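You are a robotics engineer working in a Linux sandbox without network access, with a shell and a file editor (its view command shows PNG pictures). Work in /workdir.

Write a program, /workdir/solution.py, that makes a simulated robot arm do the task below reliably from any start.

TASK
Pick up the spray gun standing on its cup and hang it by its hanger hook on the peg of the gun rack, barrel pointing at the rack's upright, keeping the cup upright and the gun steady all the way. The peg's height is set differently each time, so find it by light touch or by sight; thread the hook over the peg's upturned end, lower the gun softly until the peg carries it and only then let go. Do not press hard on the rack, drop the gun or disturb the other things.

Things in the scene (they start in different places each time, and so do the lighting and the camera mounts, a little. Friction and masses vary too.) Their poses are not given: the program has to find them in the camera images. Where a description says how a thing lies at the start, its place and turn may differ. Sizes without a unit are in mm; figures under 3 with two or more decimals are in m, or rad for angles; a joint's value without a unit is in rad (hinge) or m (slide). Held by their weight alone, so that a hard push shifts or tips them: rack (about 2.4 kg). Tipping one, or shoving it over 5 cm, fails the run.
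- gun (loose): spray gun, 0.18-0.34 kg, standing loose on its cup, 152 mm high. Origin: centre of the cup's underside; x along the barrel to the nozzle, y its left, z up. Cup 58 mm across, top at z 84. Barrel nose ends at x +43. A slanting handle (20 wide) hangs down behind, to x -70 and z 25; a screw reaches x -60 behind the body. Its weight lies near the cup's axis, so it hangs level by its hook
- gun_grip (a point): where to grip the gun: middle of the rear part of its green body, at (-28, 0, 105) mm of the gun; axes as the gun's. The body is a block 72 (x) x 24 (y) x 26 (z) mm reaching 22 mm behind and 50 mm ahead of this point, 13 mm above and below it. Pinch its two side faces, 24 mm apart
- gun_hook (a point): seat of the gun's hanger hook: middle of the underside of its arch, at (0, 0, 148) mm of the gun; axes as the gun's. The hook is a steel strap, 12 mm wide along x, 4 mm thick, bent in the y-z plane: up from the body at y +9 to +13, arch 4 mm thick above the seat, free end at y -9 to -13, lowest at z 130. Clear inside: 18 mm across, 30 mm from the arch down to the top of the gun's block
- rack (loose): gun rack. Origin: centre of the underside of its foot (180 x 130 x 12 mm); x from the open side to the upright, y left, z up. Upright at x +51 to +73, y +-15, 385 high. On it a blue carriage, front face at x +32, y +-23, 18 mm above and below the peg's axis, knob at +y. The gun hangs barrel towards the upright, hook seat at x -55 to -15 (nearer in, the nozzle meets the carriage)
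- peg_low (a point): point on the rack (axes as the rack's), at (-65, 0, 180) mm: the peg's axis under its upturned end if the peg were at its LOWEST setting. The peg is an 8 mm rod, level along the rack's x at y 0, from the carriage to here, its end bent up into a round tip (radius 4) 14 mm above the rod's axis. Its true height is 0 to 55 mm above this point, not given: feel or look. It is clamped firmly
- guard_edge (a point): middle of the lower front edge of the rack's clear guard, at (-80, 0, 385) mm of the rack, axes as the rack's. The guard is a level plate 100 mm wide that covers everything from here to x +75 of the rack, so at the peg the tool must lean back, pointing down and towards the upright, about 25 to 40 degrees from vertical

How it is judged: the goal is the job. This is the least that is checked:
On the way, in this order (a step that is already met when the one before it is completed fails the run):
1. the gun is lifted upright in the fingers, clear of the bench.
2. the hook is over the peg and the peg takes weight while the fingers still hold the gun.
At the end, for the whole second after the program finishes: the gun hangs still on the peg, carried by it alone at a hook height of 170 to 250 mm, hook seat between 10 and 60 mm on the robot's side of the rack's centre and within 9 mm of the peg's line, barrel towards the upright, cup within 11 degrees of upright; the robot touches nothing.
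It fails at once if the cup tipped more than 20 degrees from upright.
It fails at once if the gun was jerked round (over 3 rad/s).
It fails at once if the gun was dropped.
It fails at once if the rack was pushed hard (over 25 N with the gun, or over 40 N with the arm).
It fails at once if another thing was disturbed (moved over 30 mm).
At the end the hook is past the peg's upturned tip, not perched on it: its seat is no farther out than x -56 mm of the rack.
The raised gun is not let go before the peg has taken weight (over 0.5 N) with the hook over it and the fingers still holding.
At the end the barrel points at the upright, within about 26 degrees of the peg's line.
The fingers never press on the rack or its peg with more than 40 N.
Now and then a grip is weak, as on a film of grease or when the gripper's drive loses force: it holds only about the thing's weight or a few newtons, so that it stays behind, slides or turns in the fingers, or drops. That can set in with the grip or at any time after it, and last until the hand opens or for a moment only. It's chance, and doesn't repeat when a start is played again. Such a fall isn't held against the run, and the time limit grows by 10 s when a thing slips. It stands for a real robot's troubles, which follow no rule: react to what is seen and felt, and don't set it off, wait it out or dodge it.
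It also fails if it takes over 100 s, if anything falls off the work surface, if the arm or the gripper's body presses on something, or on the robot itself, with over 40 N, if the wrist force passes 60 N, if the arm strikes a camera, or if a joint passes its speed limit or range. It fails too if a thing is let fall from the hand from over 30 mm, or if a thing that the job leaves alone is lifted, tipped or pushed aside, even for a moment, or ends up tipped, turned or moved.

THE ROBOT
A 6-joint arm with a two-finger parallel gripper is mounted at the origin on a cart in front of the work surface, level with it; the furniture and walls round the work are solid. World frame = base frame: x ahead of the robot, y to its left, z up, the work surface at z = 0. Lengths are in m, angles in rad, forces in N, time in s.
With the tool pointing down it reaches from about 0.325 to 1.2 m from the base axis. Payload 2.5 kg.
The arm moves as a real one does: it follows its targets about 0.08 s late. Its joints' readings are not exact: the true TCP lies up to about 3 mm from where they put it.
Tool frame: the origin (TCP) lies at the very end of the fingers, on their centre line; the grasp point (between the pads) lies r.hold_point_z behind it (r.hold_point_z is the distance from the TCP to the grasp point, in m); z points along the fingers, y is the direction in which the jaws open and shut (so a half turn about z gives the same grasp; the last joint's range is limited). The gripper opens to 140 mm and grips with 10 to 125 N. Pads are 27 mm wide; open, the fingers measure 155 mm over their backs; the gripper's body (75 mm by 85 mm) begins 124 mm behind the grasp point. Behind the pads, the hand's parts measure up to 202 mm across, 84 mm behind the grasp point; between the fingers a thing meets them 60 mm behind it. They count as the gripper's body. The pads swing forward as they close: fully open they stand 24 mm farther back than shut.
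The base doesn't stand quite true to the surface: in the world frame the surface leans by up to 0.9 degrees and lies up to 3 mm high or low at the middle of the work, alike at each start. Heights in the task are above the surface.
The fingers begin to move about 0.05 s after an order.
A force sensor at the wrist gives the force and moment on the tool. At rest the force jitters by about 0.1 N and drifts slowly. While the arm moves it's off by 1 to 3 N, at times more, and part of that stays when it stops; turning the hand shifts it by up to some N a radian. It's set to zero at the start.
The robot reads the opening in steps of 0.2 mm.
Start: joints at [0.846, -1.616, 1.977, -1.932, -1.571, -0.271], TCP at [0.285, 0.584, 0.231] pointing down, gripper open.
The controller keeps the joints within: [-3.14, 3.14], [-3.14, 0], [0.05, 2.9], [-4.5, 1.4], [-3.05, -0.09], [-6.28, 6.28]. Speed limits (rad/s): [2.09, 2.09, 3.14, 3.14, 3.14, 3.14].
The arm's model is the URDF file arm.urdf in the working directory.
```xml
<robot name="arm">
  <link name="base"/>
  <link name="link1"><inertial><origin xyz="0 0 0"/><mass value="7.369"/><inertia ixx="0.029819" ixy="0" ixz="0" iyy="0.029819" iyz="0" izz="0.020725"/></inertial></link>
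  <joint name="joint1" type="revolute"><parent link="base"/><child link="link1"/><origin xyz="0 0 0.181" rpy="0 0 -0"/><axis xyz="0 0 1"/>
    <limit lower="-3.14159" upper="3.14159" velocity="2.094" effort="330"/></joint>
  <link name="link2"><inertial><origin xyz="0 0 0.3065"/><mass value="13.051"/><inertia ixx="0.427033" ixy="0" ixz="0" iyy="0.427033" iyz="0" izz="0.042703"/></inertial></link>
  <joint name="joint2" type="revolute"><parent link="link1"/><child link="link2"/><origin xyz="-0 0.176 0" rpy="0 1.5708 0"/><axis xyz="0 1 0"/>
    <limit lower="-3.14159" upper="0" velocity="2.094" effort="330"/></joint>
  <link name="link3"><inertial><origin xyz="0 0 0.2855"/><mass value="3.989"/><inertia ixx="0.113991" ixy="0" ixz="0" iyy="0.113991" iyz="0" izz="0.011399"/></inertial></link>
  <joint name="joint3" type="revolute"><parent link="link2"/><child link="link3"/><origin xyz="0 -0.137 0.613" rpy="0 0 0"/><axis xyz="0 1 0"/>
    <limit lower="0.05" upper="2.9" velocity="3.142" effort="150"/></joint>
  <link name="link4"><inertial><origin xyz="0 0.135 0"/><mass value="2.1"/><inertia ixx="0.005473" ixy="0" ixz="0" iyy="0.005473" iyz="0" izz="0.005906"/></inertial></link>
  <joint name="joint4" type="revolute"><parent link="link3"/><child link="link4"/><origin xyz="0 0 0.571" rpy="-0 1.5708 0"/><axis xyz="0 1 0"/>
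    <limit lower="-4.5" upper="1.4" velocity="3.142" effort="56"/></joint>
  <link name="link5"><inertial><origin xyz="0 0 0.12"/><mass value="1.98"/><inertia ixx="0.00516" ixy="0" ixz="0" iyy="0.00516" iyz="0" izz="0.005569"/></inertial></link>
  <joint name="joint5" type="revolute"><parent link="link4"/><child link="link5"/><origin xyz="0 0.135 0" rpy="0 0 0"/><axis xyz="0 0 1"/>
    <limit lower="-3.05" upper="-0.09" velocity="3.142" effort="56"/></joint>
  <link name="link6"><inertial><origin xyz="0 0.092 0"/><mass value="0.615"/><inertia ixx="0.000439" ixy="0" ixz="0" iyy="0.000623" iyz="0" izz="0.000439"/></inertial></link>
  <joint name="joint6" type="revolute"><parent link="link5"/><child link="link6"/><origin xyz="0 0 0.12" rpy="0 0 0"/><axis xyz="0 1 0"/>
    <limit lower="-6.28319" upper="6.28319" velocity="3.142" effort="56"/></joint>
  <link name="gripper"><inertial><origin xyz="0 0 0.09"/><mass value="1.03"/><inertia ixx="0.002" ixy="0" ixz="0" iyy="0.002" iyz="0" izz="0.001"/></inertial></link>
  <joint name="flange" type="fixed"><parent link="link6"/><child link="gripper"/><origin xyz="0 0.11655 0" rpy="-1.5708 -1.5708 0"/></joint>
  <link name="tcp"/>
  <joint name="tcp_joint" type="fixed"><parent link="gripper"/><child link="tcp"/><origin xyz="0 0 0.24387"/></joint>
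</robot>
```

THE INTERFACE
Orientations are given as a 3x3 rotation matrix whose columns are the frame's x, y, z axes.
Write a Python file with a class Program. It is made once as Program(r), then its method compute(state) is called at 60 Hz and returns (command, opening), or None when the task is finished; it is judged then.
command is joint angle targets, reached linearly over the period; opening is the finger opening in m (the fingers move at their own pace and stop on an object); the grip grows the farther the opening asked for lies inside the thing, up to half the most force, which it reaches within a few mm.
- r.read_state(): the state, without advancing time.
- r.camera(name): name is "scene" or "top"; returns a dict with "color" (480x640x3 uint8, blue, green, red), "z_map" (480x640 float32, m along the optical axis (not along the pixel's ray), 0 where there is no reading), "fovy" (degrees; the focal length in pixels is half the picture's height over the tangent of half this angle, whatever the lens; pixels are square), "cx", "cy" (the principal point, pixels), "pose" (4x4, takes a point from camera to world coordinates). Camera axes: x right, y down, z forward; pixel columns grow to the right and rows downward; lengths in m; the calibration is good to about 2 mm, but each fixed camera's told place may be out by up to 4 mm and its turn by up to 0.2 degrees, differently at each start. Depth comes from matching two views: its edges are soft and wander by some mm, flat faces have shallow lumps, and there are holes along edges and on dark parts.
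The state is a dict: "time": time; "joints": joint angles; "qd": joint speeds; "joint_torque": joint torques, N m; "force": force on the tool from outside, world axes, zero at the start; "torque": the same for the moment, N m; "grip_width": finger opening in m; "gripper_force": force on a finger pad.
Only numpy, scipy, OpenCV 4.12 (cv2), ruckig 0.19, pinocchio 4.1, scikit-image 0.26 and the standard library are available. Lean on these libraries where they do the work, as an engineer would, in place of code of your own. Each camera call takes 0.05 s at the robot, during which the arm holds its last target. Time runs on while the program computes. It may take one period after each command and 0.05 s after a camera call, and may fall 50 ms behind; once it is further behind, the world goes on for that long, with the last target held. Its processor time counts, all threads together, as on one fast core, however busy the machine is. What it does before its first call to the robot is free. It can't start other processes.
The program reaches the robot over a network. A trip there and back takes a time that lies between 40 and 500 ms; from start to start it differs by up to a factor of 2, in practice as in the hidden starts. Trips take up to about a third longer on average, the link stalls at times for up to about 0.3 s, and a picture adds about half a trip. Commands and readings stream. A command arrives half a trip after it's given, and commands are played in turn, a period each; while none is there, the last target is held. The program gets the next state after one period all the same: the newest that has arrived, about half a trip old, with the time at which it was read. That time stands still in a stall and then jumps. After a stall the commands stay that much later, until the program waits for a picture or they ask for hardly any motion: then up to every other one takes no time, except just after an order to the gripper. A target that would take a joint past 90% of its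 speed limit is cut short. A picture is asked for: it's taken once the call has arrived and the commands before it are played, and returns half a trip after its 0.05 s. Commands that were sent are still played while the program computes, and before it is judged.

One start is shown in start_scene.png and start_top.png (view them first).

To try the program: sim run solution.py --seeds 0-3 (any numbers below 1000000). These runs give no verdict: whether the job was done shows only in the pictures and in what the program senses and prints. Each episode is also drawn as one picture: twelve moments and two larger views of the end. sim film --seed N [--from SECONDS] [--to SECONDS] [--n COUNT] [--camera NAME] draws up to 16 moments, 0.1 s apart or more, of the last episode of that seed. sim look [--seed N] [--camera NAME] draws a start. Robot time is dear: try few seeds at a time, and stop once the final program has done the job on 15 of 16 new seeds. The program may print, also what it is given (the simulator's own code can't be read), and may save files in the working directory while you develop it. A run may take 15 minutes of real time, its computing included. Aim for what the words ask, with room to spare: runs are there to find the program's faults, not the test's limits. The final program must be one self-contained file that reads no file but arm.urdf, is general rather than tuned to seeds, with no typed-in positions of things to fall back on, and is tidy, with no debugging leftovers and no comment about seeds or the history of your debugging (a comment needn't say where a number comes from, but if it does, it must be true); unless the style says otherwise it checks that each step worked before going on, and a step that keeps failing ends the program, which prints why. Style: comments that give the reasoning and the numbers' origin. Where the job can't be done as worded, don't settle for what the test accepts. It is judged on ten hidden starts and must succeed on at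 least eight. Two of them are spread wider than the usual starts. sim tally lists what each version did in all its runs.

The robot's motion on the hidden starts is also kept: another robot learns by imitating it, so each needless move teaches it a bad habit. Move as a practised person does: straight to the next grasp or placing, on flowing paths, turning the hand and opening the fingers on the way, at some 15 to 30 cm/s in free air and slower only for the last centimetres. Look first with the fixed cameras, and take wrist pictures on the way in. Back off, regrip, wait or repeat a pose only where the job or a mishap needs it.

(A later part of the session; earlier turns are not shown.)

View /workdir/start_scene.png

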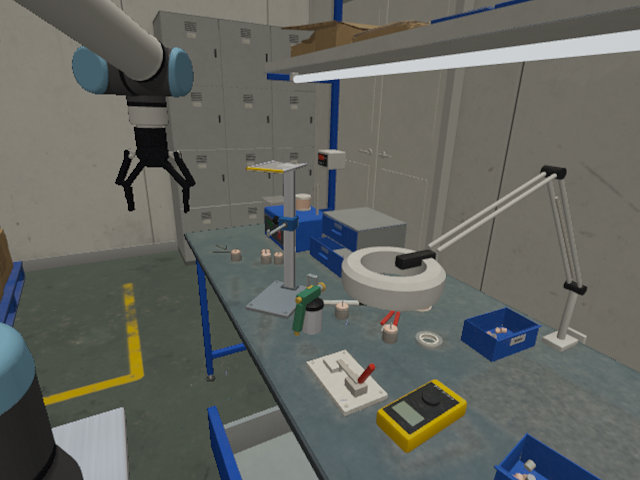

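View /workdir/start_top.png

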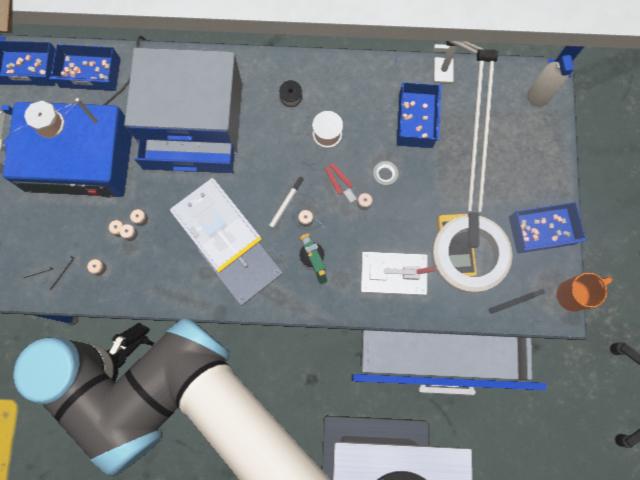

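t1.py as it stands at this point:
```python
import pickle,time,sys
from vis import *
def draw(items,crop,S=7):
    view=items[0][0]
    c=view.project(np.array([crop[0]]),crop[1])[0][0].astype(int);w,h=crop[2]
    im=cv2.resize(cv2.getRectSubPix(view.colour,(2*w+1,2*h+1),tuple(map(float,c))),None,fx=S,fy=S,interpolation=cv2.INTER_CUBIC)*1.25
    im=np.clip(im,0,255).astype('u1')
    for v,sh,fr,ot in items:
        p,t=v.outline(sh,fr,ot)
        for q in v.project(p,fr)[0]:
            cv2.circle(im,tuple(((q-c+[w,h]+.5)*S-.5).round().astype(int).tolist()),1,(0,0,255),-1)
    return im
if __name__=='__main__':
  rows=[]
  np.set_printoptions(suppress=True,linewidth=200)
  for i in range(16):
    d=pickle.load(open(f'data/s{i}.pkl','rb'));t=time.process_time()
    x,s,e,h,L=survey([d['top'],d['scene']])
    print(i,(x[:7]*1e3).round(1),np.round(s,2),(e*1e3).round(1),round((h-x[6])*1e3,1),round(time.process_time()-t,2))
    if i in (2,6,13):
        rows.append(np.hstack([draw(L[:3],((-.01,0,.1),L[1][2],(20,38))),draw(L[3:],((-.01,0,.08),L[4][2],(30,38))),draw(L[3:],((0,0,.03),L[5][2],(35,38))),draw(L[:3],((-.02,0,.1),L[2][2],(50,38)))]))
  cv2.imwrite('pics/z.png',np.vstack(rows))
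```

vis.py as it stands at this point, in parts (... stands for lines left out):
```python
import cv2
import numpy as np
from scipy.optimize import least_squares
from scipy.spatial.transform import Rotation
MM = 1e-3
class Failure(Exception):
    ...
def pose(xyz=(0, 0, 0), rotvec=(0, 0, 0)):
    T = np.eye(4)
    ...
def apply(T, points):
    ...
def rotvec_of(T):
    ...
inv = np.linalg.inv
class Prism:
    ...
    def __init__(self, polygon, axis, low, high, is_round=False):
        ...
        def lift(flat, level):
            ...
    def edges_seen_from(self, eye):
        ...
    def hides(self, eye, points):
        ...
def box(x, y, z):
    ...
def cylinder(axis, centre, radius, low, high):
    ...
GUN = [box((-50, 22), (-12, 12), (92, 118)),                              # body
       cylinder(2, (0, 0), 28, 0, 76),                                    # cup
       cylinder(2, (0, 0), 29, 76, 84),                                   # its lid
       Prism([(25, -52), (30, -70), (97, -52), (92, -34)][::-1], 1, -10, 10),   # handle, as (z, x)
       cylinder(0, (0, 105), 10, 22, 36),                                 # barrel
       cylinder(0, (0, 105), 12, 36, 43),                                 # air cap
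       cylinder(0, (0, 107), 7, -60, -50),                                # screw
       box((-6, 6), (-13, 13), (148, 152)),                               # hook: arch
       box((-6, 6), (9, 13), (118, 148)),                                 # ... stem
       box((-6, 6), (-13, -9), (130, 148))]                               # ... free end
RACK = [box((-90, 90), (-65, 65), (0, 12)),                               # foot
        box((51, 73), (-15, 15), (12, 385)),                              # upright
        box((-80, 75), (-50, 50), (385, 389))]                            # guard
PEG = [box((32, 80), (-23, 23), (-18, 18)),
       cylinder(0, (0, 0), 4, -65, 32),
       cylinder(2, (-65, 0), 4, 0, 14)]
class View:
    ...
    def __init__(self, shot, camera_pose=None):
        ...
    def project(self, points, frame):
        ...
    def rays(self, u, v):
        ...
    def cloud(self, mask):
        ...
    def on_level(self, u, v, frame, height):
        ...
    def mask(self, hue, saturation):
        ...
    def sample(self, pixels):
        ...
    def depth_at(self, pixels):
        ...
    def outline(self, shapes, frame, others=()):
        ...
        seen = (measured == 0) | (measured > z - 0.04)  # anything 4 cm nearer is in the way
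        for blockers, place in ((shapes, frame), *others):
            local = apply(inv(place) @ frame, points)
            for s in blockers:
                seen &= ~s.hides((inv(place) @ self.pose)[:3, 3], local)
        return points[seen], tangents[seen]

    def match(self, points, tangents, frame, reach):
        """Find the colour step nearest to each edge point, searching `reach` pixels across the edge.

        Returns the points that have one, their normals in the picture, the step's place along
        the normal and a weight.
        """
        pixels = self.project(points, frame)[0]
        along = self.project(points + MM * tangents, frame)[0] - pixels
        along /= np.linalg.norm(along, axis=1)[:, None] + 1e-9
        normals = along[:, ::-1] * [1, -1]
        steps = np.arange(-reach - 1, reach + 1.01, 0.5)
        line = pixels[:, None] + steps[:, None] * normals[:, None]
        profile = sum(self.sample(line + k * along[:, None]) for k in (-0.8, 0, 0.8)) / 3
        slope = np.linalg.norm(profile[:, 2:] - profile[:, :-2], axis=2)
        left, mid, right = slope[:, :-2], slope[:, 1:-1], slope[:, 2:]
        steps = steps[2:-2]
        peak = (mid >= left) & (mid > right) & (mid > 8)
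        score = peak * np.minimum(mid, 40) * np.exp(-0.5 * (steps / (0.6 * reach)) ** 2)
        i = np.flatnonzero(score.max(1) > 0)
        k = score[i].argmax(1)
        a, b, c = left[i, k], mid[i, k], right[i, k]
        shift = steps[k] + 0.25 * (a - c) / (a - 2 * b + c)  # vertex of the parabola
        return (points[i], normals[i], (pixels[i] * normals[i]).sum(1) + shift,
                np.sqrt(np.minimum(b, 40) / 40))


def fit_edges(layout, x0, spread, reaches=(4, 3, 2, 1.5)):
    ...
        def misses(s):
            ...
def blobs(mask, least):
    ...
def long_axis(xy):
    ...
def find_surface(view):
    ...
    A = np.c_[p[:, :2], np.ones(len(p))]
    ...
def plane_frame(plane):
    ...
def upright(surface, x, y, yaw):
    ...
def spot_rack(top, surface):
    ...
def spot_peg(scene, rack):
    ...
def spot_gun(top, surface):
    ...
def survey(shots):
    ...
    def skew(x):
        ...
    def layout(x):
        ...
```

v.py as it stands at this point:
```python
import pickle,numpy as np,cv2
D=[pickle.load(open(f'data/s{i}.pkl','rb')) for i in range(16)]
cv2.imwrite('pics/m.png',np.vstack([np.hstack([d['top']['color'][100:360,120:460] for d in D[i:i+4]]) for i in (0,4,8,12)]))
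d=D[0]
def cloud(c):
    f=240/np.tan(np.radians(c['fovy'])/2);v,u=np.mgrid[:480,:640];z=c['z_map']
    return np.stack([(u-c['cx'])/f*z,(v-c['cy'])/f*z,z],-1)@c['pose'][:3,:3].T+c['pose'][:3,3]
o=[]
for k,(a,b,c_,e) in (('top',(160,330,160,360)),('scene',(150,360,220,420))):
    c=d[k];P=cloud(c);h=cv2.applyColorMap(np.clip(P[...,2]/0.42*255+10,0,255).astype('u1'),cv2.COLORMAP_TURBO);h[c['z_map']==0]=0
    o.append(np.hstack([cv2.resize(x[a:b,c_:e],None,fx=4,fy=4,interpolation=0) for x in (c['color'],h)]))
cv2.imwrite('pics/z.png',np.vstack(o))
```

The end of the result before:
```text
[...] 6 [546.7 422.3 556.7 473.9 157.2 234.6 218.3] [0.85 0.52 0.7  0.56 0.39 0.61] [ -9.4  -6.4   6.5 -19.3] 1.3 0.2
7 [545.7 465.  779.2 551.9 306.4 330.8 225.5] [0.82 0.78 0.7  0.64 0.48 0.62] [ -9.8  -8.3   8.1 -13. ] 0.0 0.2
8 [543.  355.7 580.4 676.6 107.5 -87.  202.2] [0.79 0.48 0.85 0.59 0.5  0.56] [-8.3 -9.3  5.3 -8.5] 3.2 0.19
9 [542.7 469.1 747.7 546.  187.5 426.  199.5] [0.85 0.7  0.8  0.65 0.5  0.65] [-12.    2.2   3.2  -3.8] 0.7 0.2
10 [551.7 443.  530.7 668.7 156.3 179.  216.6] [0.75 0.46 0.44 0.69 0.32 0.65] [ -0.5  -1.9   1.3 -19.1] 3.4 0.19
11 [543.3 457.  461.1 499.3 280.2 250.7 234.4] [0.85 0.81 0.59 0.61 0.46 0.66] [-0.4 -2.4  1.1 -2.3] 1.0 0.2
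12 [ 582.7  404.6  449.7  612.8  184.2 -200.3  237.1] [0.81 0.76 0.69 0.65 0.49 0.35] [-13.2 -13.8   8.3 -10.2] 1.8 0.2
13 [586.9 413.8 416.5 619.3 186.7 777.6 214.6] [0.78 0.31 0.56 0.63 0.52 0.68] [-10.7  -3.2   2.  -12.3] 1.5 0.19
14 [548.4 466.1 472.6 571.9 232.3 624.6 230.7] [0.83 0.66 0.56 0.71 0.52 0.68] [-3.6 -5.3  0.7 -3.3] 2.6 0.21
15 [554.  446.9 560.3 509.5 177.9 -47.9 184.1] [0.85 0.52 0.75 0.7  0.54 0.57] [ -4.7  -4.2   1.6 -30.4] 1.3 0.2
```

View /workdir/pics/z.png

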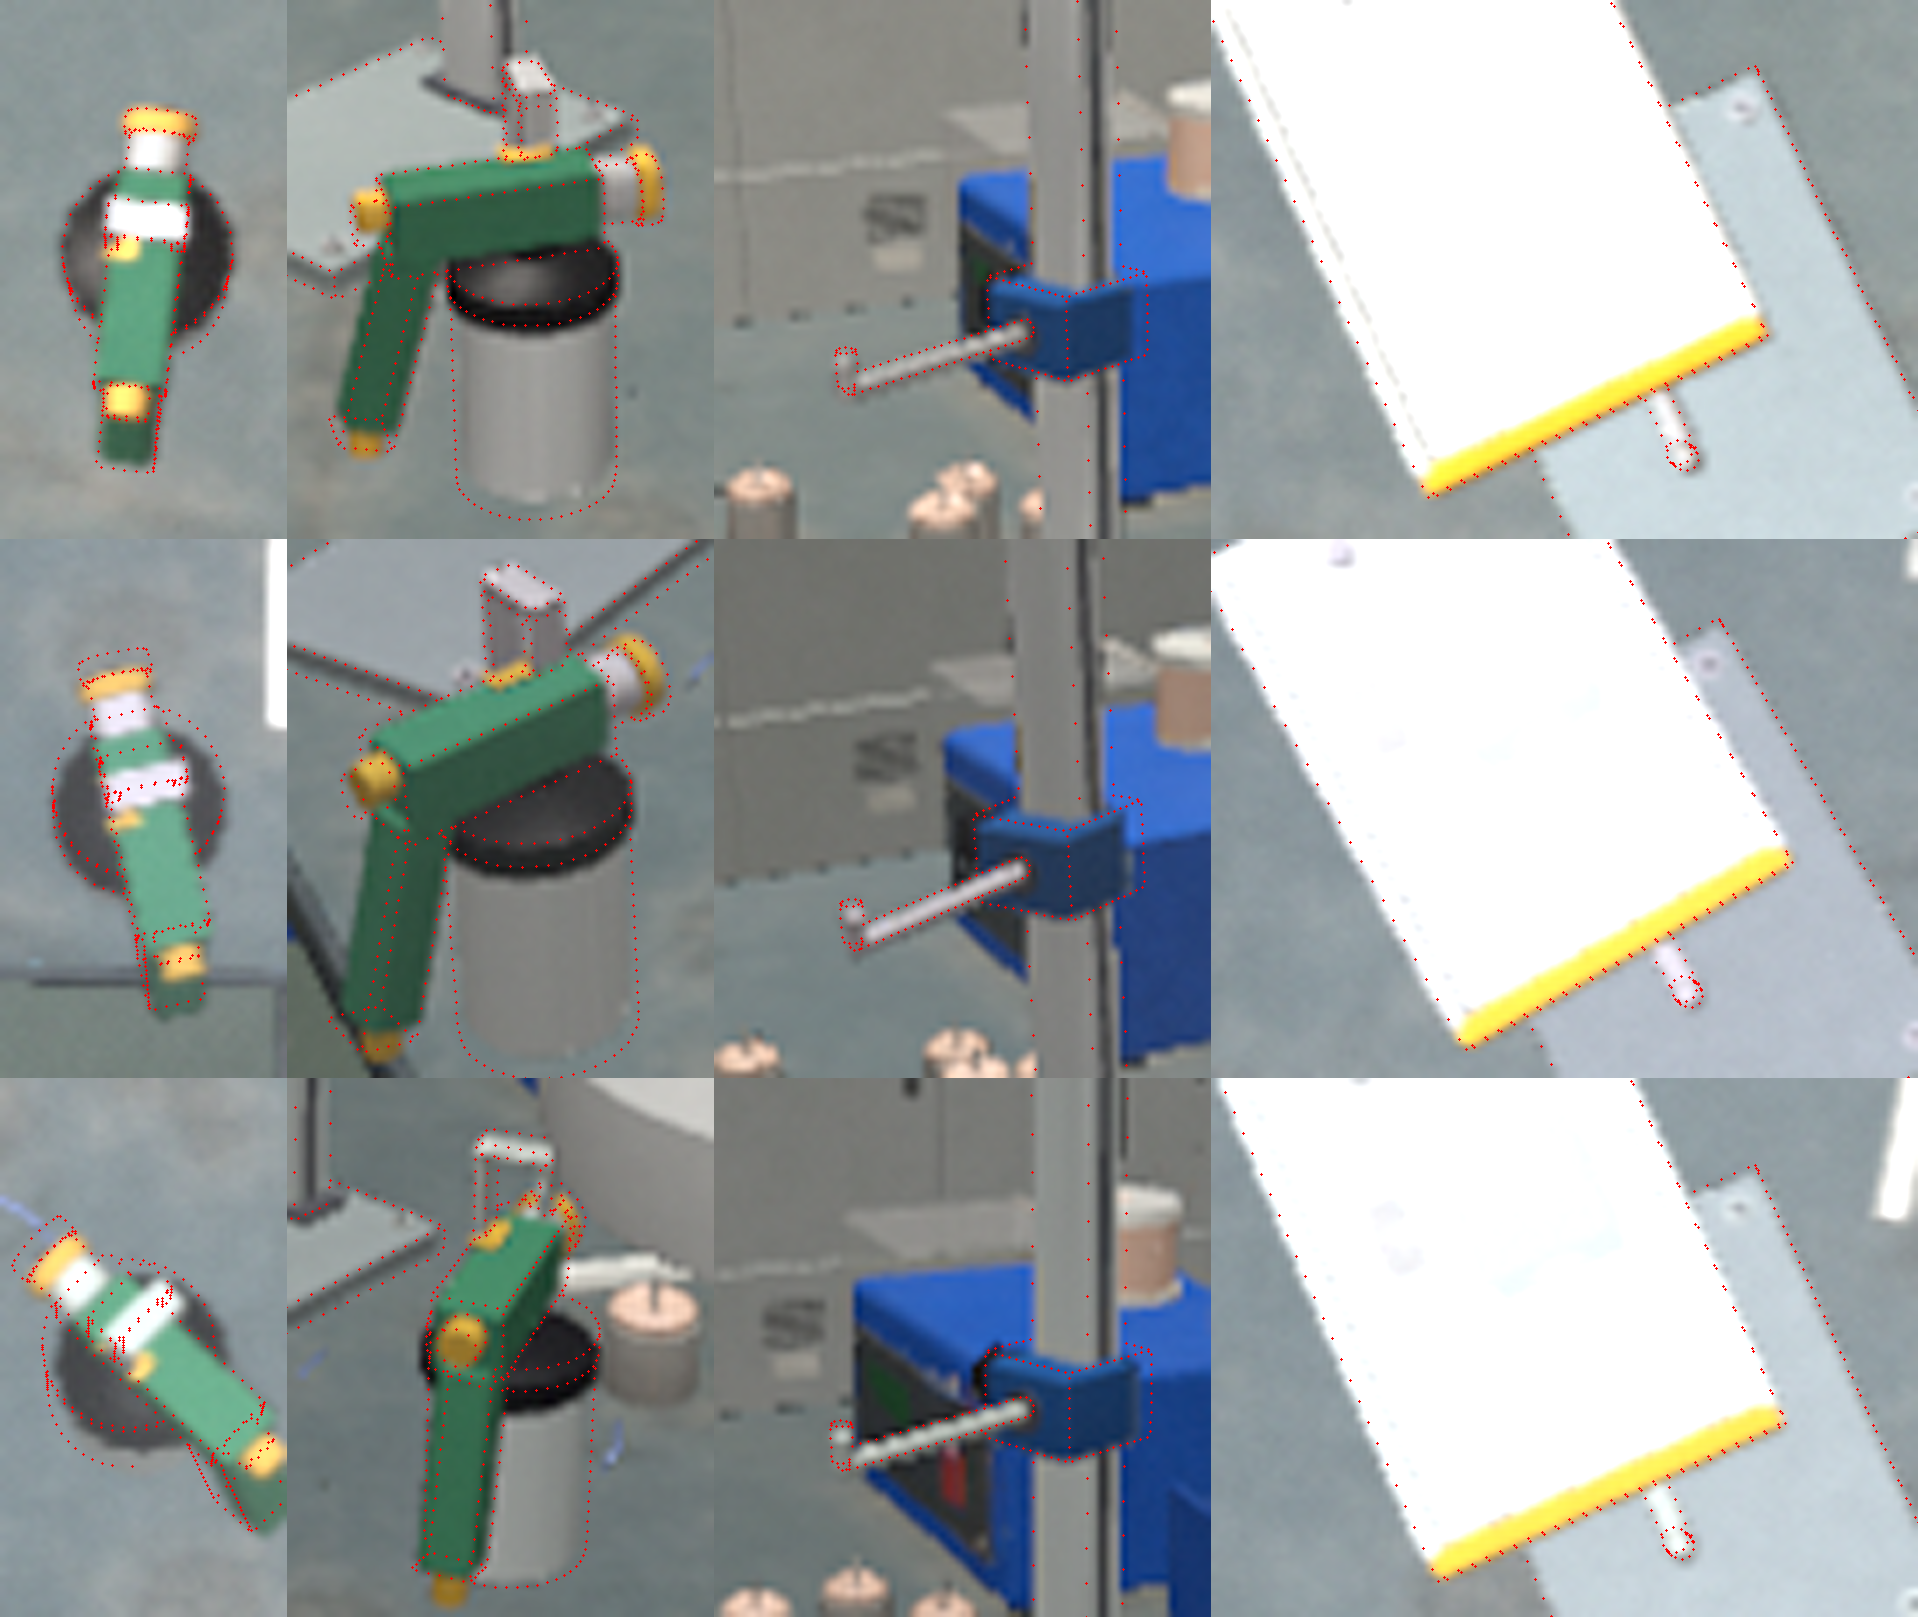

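```bash
cd /workdir; cat > t2.py <<'E'
import pickle
from vis import *
np.set_printoptions(suppress=True,linewidth=200,precision=2)
D=[pickle.load(open(f'data/s{i}.pkl','rb')) for i in range(16)]
# straightness of long edges
def straight(im,a,b):
    a,b=np.array(a,float),np.array(b,float);t=np.linspace(0,1,60);d=(b-a)/np.linalg.norm(b-a);n=np.array([-d[1],d[0]])
    st=np.arange(-7,7.1,.25);L=(a+t[:,None]*(b-a))[:,None]+st[None,:,None]*n
    p=cv2.remap(cv2.GaussianBlur(im.astype('f4'),(0,0),1),L.astype('f4'),None,cv2.INTER_CUBIC).mean(2)
    o=st[2:-2][abs(p[:,4:]-p[:,:-4]).argmax(1)]
    c=np.polyfit(t*2-1,o,2);print(c,np.std(o-np.polyval(c,t*2-1)))
straight(cv2.imread('start_top.png'),(60,12),(635,42))
straight(cv2.imread('start_scene.png'),(310,82),(635,53))
straight(cv2.imread('start_scene.png'),(200,262),(318,470))
# depth residual from plane, averaged
o=[]
for k in('top','scene'):
    acc=[]
    for d in D:
        v=View(d[k]);pl=find_surface(v);vv,uu=np.mgrid[:480,:640];P=apply(v.pose,v.rays(uu.ravel(),vv.ravel())*v.depth.reshape(-1,1))
        r=(P[:,2]-P[:,:2]@pl[:2]-pl[2]).reshape(480,640);r[abs(r)>.008]=np.nan;acc.append(r)
    m=np.nan_to_num(np.nanmedian(acc,0));o.append(cv2.applyColorMap(np.clip(128+m*1e3*32,0,255).astype('u1'),cv2.COLORMAP_JET))
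cv2.imwrite('pics/m.png',np.hstack(o))
E
python3 t2.py 2>/dev/null
```

View /workdir/pics/m.png

```text
[ 0.04 -3.44 -3.22] 0.08771991815236775
[-0.02 -0.97 -1.68] 0.09801761668766597
[-1.11  2.2   2.67] 1.0080787924334087
```

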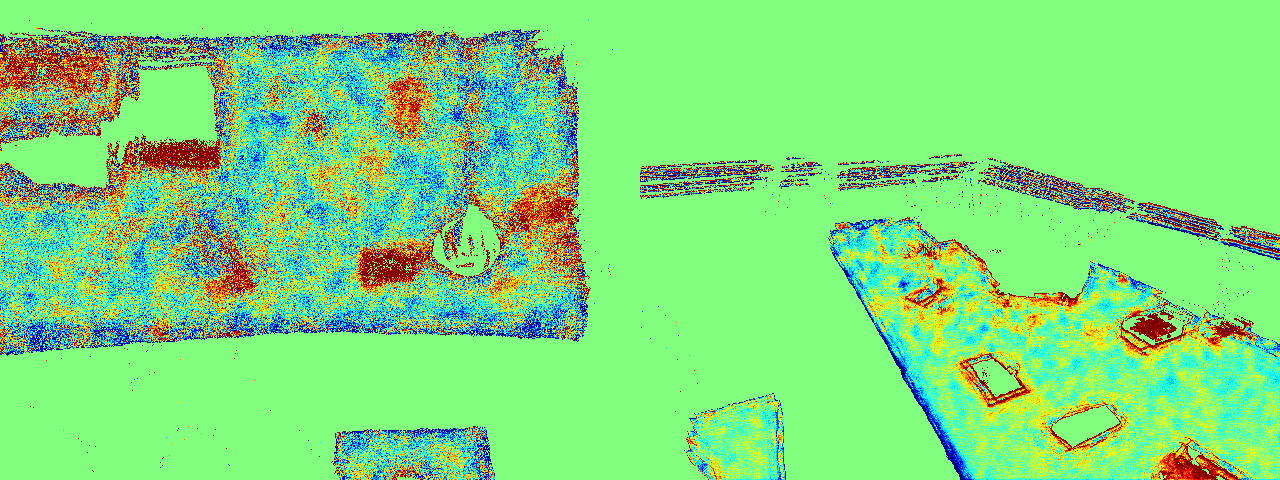

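```bash
cd /workdir; python3 - <<'E'
s=open('vis.py').read()
s=s.replace('''    def match(self''','''    def search(self, shapes, frames, reach, others=()):
        """Best of the `frames`, each also slid up to `reach` pixels across the picture.

        Gets the shapes near enough for `match` to pick the right edges. Returns the slid frame.
        """
        points, tangents = self.outline(shapes, frames[len(frames) // 2], others)
        stride = len(points) // 150 + 1
        points, tangents = points[::stride], tangents[::stride]
        slides = np.mgrid[-reach:reach + 1, -reach:reach + 1].reshape(2, -1).T
        best = (-1, None)
        for frame in frames:
            pixels, normals, z = self.edge_normals(points, tangents, frame)
            at = pixels + slides[:, None]
            step = self.sample(at + 0.7 * normals) - self.sample(at - 0.7 * normals)
            score = np.sqrt(np.minimum(np.sqrt(np.einsum("ijk,ijk->ij", step, step)), 80)).mean(1)
            if score.max() > best[0]:
                shift = self.pose[:3, :2] @ slides[score.argmax()] * z.mean() / self.focal
                best = (score.max(), pose(shift) @ frame)
        return best[1]

    def edge_normals(self, points, tangents, frame):
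        pixels, z = self.project(points, frame)
        along = self.project(points + MM * tangents, frame)[0] - pixels
        along /= np.linalg.norm(along, axis=1)[:, None] + 1e-9
        return pixels, along[:, ::-1] * [1, -1], z

    def match(self''')
s=s.replace('''        pixels = self.project(points, frame)[0]
        along = self.project(points + MM * tangents, frame)[0] - pixels
        along /= np.linalg.norm(along, axis=1)[:, None] + 1e-9
        normals = along[:, ::-1] * [1, -1]
''','''        pixels, normals, _ = self.edge_normals(points, tangents, frame)
        along = normals[:, ::-1] * [-1, 1]
''')
open('vis.py','w').write(s)
E
cat > cal.py <<'E'
import pickle,time
from vis import *
from t1 import draw
np.set_printoptions(suppress=True,linewidth=200,precision=1)
G0=dict(cr=26,lr=29,lz=74,hz0=28,hx0=-52,hz1=32,hx1=-70,hx2=-52,hx3=-34,br=10,ar=12,ax=36,sr=7,sz=105,cz=0,nx=43,lt=84)
def gun(p):
    return [box((-50, 22), (-12, 12), (92, 118)),cylinder(2, (0, 0), p['cr'], p['cz'], p['lz']),cylinder(2, (0, 0), p['lr'], p['lz'], p['lt']),
       Prism([(p['hz0'], p['hx0']), (p['hz1'], p['hx1']), (92, p['hx2']), (92, p['hx3'])], 1, -10, 10),
       cylinder(0, (0, 105), p['br'], 22, p['ax']),cylinder(0, (0, 105), p['ar'], p['ax'], p['nx']),cylinder(0, (0, p['sz']), p['sr'], -60, -50),
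       box((-6, 6), (-13, 13), (148, 152)),box((-6, 6), (9, 13), (118, 148)),box((-6, 6), (-13, -9), (130, 148))]
R0=dict(fx0=-90,fx1=90,fy=65,fz=12,ux0=51,ux1=73,uy=15,gx0=-80,gx1=75,gy=50,gz0=385,gz1=389,cx1=74,cx0=32,cy=23,cz=18,tip=14,tx=-65)
def rack(p): return [box((p['fx0'], p['fx1']), (-p['fy'], p['fy']), (0, p['fz'])),box((p['ux0'], p['ux1']), (-p['uy'], p['uy']), (12, 385)),box((p['gx0'], p['gx1']), (-p['gy'], p['gy']), (p['gz0'], p['gz1']))]
def peg(p): return [box((p['cx0'], p['cx1']), (-p['cy'], p['cy']), (-p['cz'], p['cz'])),cylinder(0, (0, 0), 4, p['tx'], 32),cylinder(2, (p['tx'], 0), 4, 0, p['tip'])]
S=[]
for i in range(16):
    d=pickle.load(open(f'data/s{i}.pkl','rb'))
    x,s,e,h,L=survey([d['top'],d['scene']])
    S.append([L[0][0],L[3][0],L[0][2],L[1][2],x[6]])
def score(v,sh,fr,ot=()):
    p,t=v.outline(sh,fr,ot);px,n,_=v.edge_normals(p,t,fr)
    st=v.sample((px+.6*n)[None])-v.sample((px-.6*n)[None]);return np.sqrt(np.minimum(np.linalg.norm(st[0],axis=1),80))
GP=[]
G=gun(G0)
for top,sc,R,Gp,h in S:
    a=top.search(G,[Gp@pose(rotvec=(0,0,y)) for y in np.arange(-3,4)*.04],6)
    b=sc.search(G,[a],6)
    GP.append([a,b])
def refit(v,sh,fr):
    x,s=fit_edges(lambda x:[(v,sh,fr@pose(x[:3],(0,0,x[3])),())],[0]*4,[.003,.003,.003,.03],(2,1.5));return fr@pose(x[:3],(0,0,x[3])),s[0]
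for it in range(3):
    G=gun(G0);sh=[]
    for s,g in zip(S,GP):
        for k in (0,1): g[k],q=refit(s[k],G,g[k]);sh.append(q)
    print(np.reshape(sh,(-1,2)).T*100)
    for k in G0:
        c=G0[k]+np.arange(-3,3.1,1.)
        sc=[np.concatenate([score(s[j],m,g[j]) for s,g in zip(S,GP) for j in (0,1)]).mean() for m in (gun({**G0,k:v}) for v in c)]
        G0[k]=float(c[np.argmax(sc)])
    print(G0)
print(np.array([(inv(g[0])@g[1])[:3,3]*1e3 for g in GP]).T)
G=gun(G0)
cv2.imwrite('pics/z.png',np.vstack([np.hstack([draw([(S[i][j],G,GP[i][j],())],((-.01,0,.08),GP[i][j],(27,36))) for i in (2,3,6,7,13)]) for j in (0,1)]))
E
time OMP_NUM_THREADS=1 python3 cal.py
```

View /workdir/pics/z.png

```text
[[82.8 80.6 81.3 86.  85.6 81.9 82.9 83.3 78.1 77.6 68.1 84.5 81.9 70.3 70.5 82.9]
 [53.4 59.2 54.6 63.3 65.7 66.2 55.4 59.5 59.6 61.4 66.7 63.  64.1 66.1 68.8 60.1]]
{'cr': 26.0, 'lr': 30.0, 'lz': 72.0, 'hz0': 30.0, 'hx0': -52.0, 'hz1': 33.0, 'hx1': -68.0, 'hx2': -49.0, 'hx3': -35.0, 'br': 10.0, 'ar': 10.0, 'ax': 36.0, 'sr': 4.0, 'sz': 108.0, 'cz': 3.0, 'nx': 44.0, 'lt': 81.0}
[[86.  86.  86.7 88.4 89.8 84.5 86.5 89.1 80.7 81.  73.7 90.2 85.4 74.3 75.7 84.4]
 [63.5 71.8 68.1 79.1 74.6 77.7 62.8 71.7 69.6 72.7 71.4 71.5 70.6 75.1 69.3 75.1]]
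{'cr': 26.0, 'lr': 30.0, 'lz': 72.0, 'hz0': 30.0, 'hx0': -52.0, 'hz1': 33.0, 'hx1': -68.0, 'hx2': -49.0, 'hx3': -35.0, 'br': 10.0, 'ar': 10.0, 'ax': 36.0, 'sr': 6.0, 'sz': 110.0, 'cz': 3.0, 'nx': 44.0, 'lt': 81.0}
[[87.6 88.6 86.1 90.1 90.6 85.1 89.1 90.6 82.4 82.7 74.5 90.5 85.8 76.7 77.1 84.8]
 [67.5 76.4 68.9 79.8 76.6 79.3 65.9 74.  76.9 76.2 74.4 74.  71.9 79.2 74.1 75.6]]
{'cr': 26.0, 'lr': 30.0, 'lz': 72.0, 'hz0': 30.0, 'hx0': -52.0, 'hz1': 33.0, 'hx1': -68.0, 'hx2': -49.0, 'hx3': -35.0, 'br': 10.0, 'ar': 10.0, 'ax': 36.0, 'sr': 6.0, 'sz': 110.0, 'cz': 4.0, 'nx': 44.0, 'lt': 81.0}
[[-4.   5.  -8.5 -1.5 -8.8 -5.4 -4.2 -2.9  2.9 -9.5  3.4 -1.1 -2.6 -5.6 -5.  -3.3]
 [ 4.8  3.2  1.1  5.9 -4.   0.8 -0.2 -2.8  5.   4.6  7.2 -0.5  3.8  7.6 -1.1 -1.4]
 [ 9.8 21.7 16.9 15.6 22.1 16.9 25.1 23.1  1.6 13.3 12.9 16.4 22.  19.1 15.3 14.8]]

real	0m36.306s
user	0m36.060s
sys	0m0.360s
```

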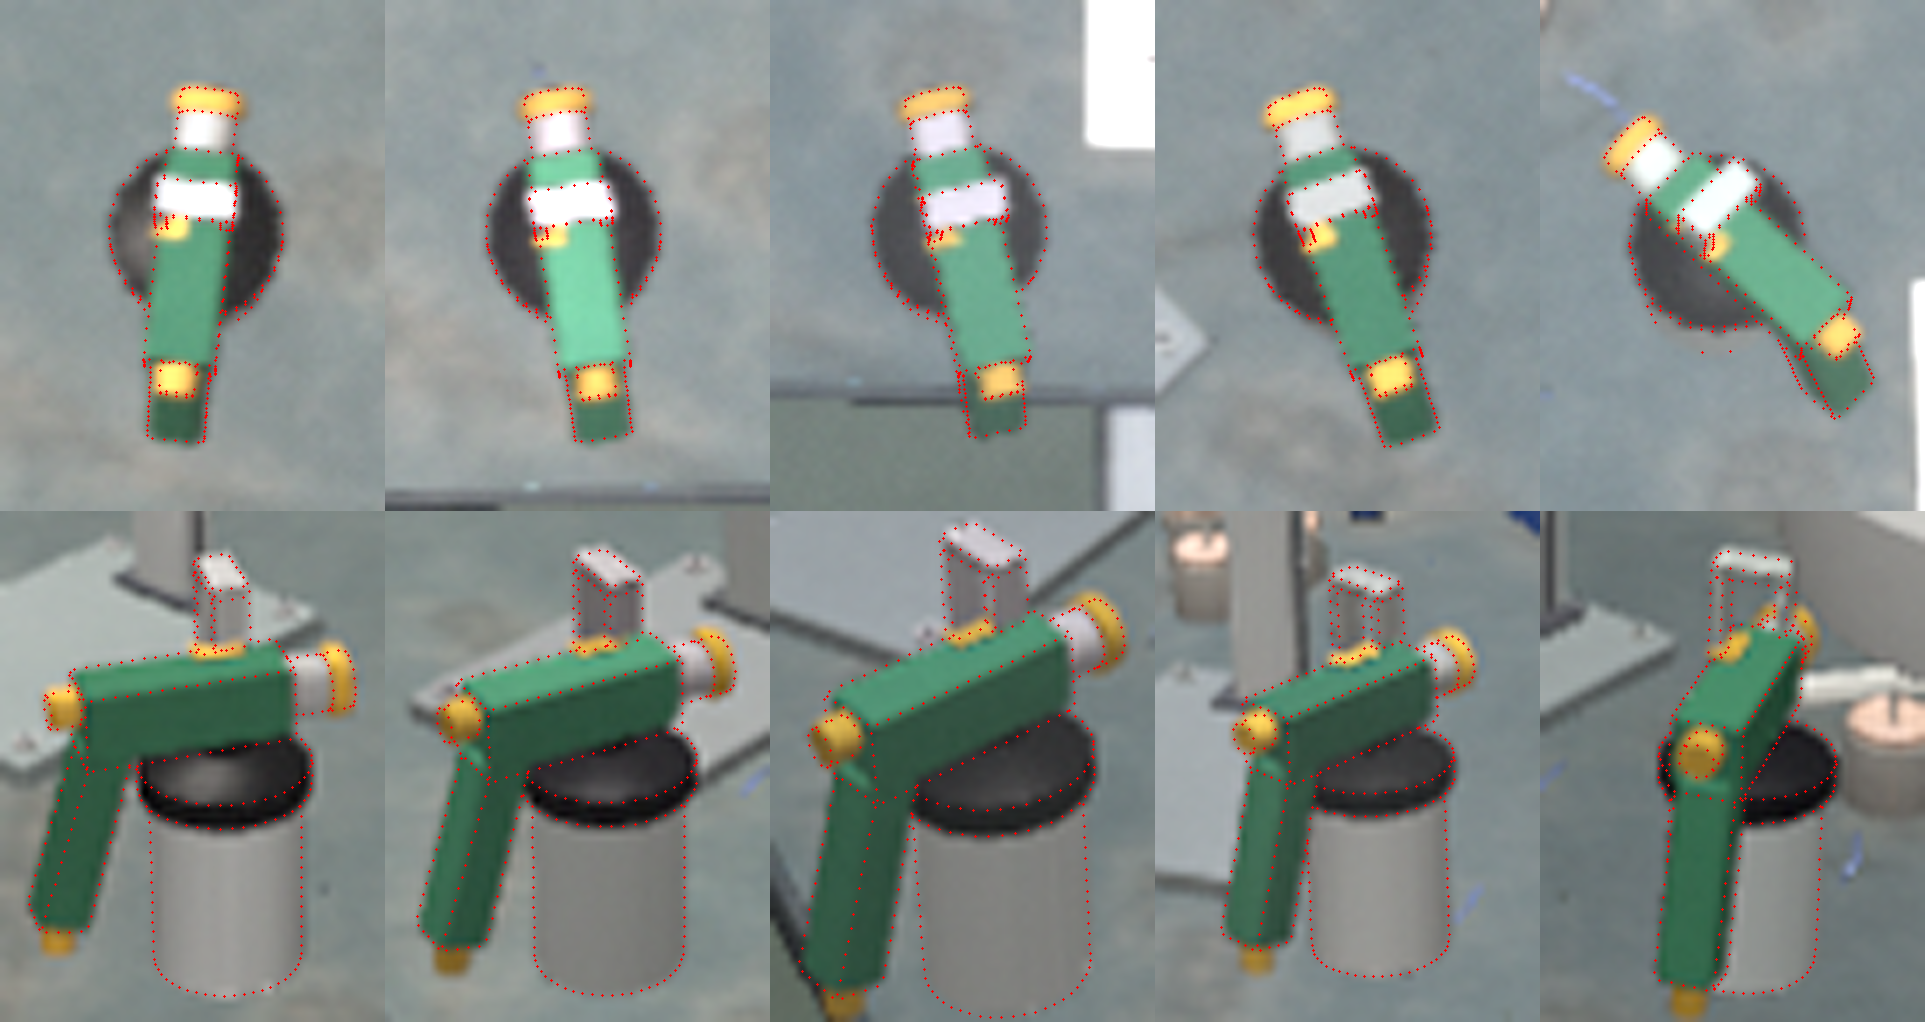

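```bash
cd /workdir; python3 - <<'E'
s=open('cal.py').read()
s=s[:s.index('GP=[]')]+'''
RP=[]
def refit(v,p,fr,h,top):
    A,B=rack(p),peg(p)
    def lay(x):
        F=fr@pose(x[:3],(0,0,x[3]));P=F@pose((0,0,h+x[4]));return [(v,A,F,[(B,P)]),(v,B,P,[(A,F)])]
    x,s=fit_edges(lay,[0]*5,[.003,.003,1e-5 if top else .002,.03,1e-5 if top else .003],(2,1.5));return fr@pose(x[:3],(0,0,x[3])),h+x[4],s
for top,sc,R,Gp,h in S: RP.append([R,sc.search(rack(R0),[R],6),h])
for it in range(3):
    sh=[]
    for s,g in zip(S,RP):
        g[1],g[2],q=refit(s[1],R0,g[1],g[2],0);g[0],_,q2=refit(s[0],R0,g[0],g[2],1);sh.append(q+q2)
    print(np.mean(sh,0)*100)
    for k in R0:
        if k in('fx0','fx1','fy','cx0','gx0'):continue
        c=R0[k]+np.arange(-3,3.1,1.)
        def tot(p):
            A,B=rack(p),peg(p);return np.concatenate([np.r_[score(s[j],A,g[j],[(B,g[j]@pose((0,0,g[2])))]),score(s[j],B,g[j]@pose((0,0,g[2])),[(A,g[j])])] for s,g in zip(S,RP) for j in (0,1)]).mean()
        R0[k]=float(c[np.argmax([tot({**R0,k:v}) for v in c])])
    print(R0)
print(np.array([np.r_[(inv(g[0])@g[1])[:3,3],rotvec_of(inv(g[0])@g[1])[2],g[2]]*1e3 for g in RP]).T)
A,B=rack(R0),peg(R0)
cv2.imwrite('pics/z.png',np.hstack([draw([(S[i][1],A,RP[i][1],()),(S[i][1],B,RP[i][1]@pose((0,0,RP[i][2])),[(A,RP[i][1])])],((0,0,.19),RP[i][1],(46,90))) for i in (2,6,13)]))
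'''
open('cal2.py','w').write(s)
E
time OMP_NUM_THREADS=1 python3 cal2.py
```

View /workdir/pics/z.png

```text
[66.1 65.9 84.9 61.7]
{'fx0': -90, 'fx1': 90, 'fy': 65, 'fz': 11.0, 'ux0': 53.0, 'ux1': 70.0, 'uy': 17.0, 'gx0': -80, 'gx1': 74.0, 'gy': 51.0, 'gz0': 388.0, 'gz1': 389.0, 'cx1': 71.0, 'cx0': 32, 'cy': 21.0, 'cz': 17.0, 'tip': 11.0, 'tx': -64.0}
[73.4 64.8 92.6 71.2]
{'fx0': -90, 'fx1': 90, 'fy': 65, 'fz': 10.0, 'ux0': 55.0, 'ux1': 68.0, 'uy': 17.0, 'gx0': -80, 'gx1': 74.0, 'gy': 51.0, 'gz0': 388.0, 'gz1': 389.0, 'cx1': 73.0, 'cx0': 32, 'cy': 22.0, 'cz': 16.0, 'tip': 9.0, 'tx': -64.0}
[77.9 71.  93.7 69.8]
{'fx0': -90, 'fx1': 90, 'fy': 65, 'fz': 10.0, 'ux0': 56.0, 'ux1': 65.0, 'uy': 16.0, 'gx0': -80, 'gx1': 74.0, 'gy': 51.0, 'gz0': 388.0, 'gz1': 389.0, 'cx1': 72.0, 'cx0': 32, 'cy': 22.0, 'cz': 16.0, 'tip': 10.0, 'tx': -64.0}
[[ -5.1   2.5  -5.9  -2.3  -7.1  -5.4  -1.8  -1.3  -1.8  -9.9  -1.4   1.   -5.3  -8.7  -4.6  -6.9]
 [  1.5  -4.4   3.4   2.4  -4.4  -0.7   0.7  -2.2  -3.2   4.7  -1.9   0.1  -5.3  -0.6  -4.6  -4.1]
 [  0.5  -0.7   0.9   4.1   3.7   5.2   3.1   5.    1.9   2.5   2.3   0.9   4.5   1.    1.6   3. ]
 [ -1.3  -0.6  -9.8  -4.4  -0.1   4.4  -5.1  -9.6   1.3  -0.4 -12.4 -20.8   5.3 -10.   -8.9 -14.3]
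 [232.5 211.2 195.9 219.5 231.8 182.5 216.7 223.1 200.6 197.  213.8 232.4 236.9 213.4 228.1 181.5]]
/workdir/vis.py:61: RuntimeWarning: invalid value encountered in divide
  rows += [(a + (b - a) * (k + 0.5) / count, (b - a) / length, faces, smooth)

real	0m25.987s
user	0m25.743s
sys	0m0.455s
```

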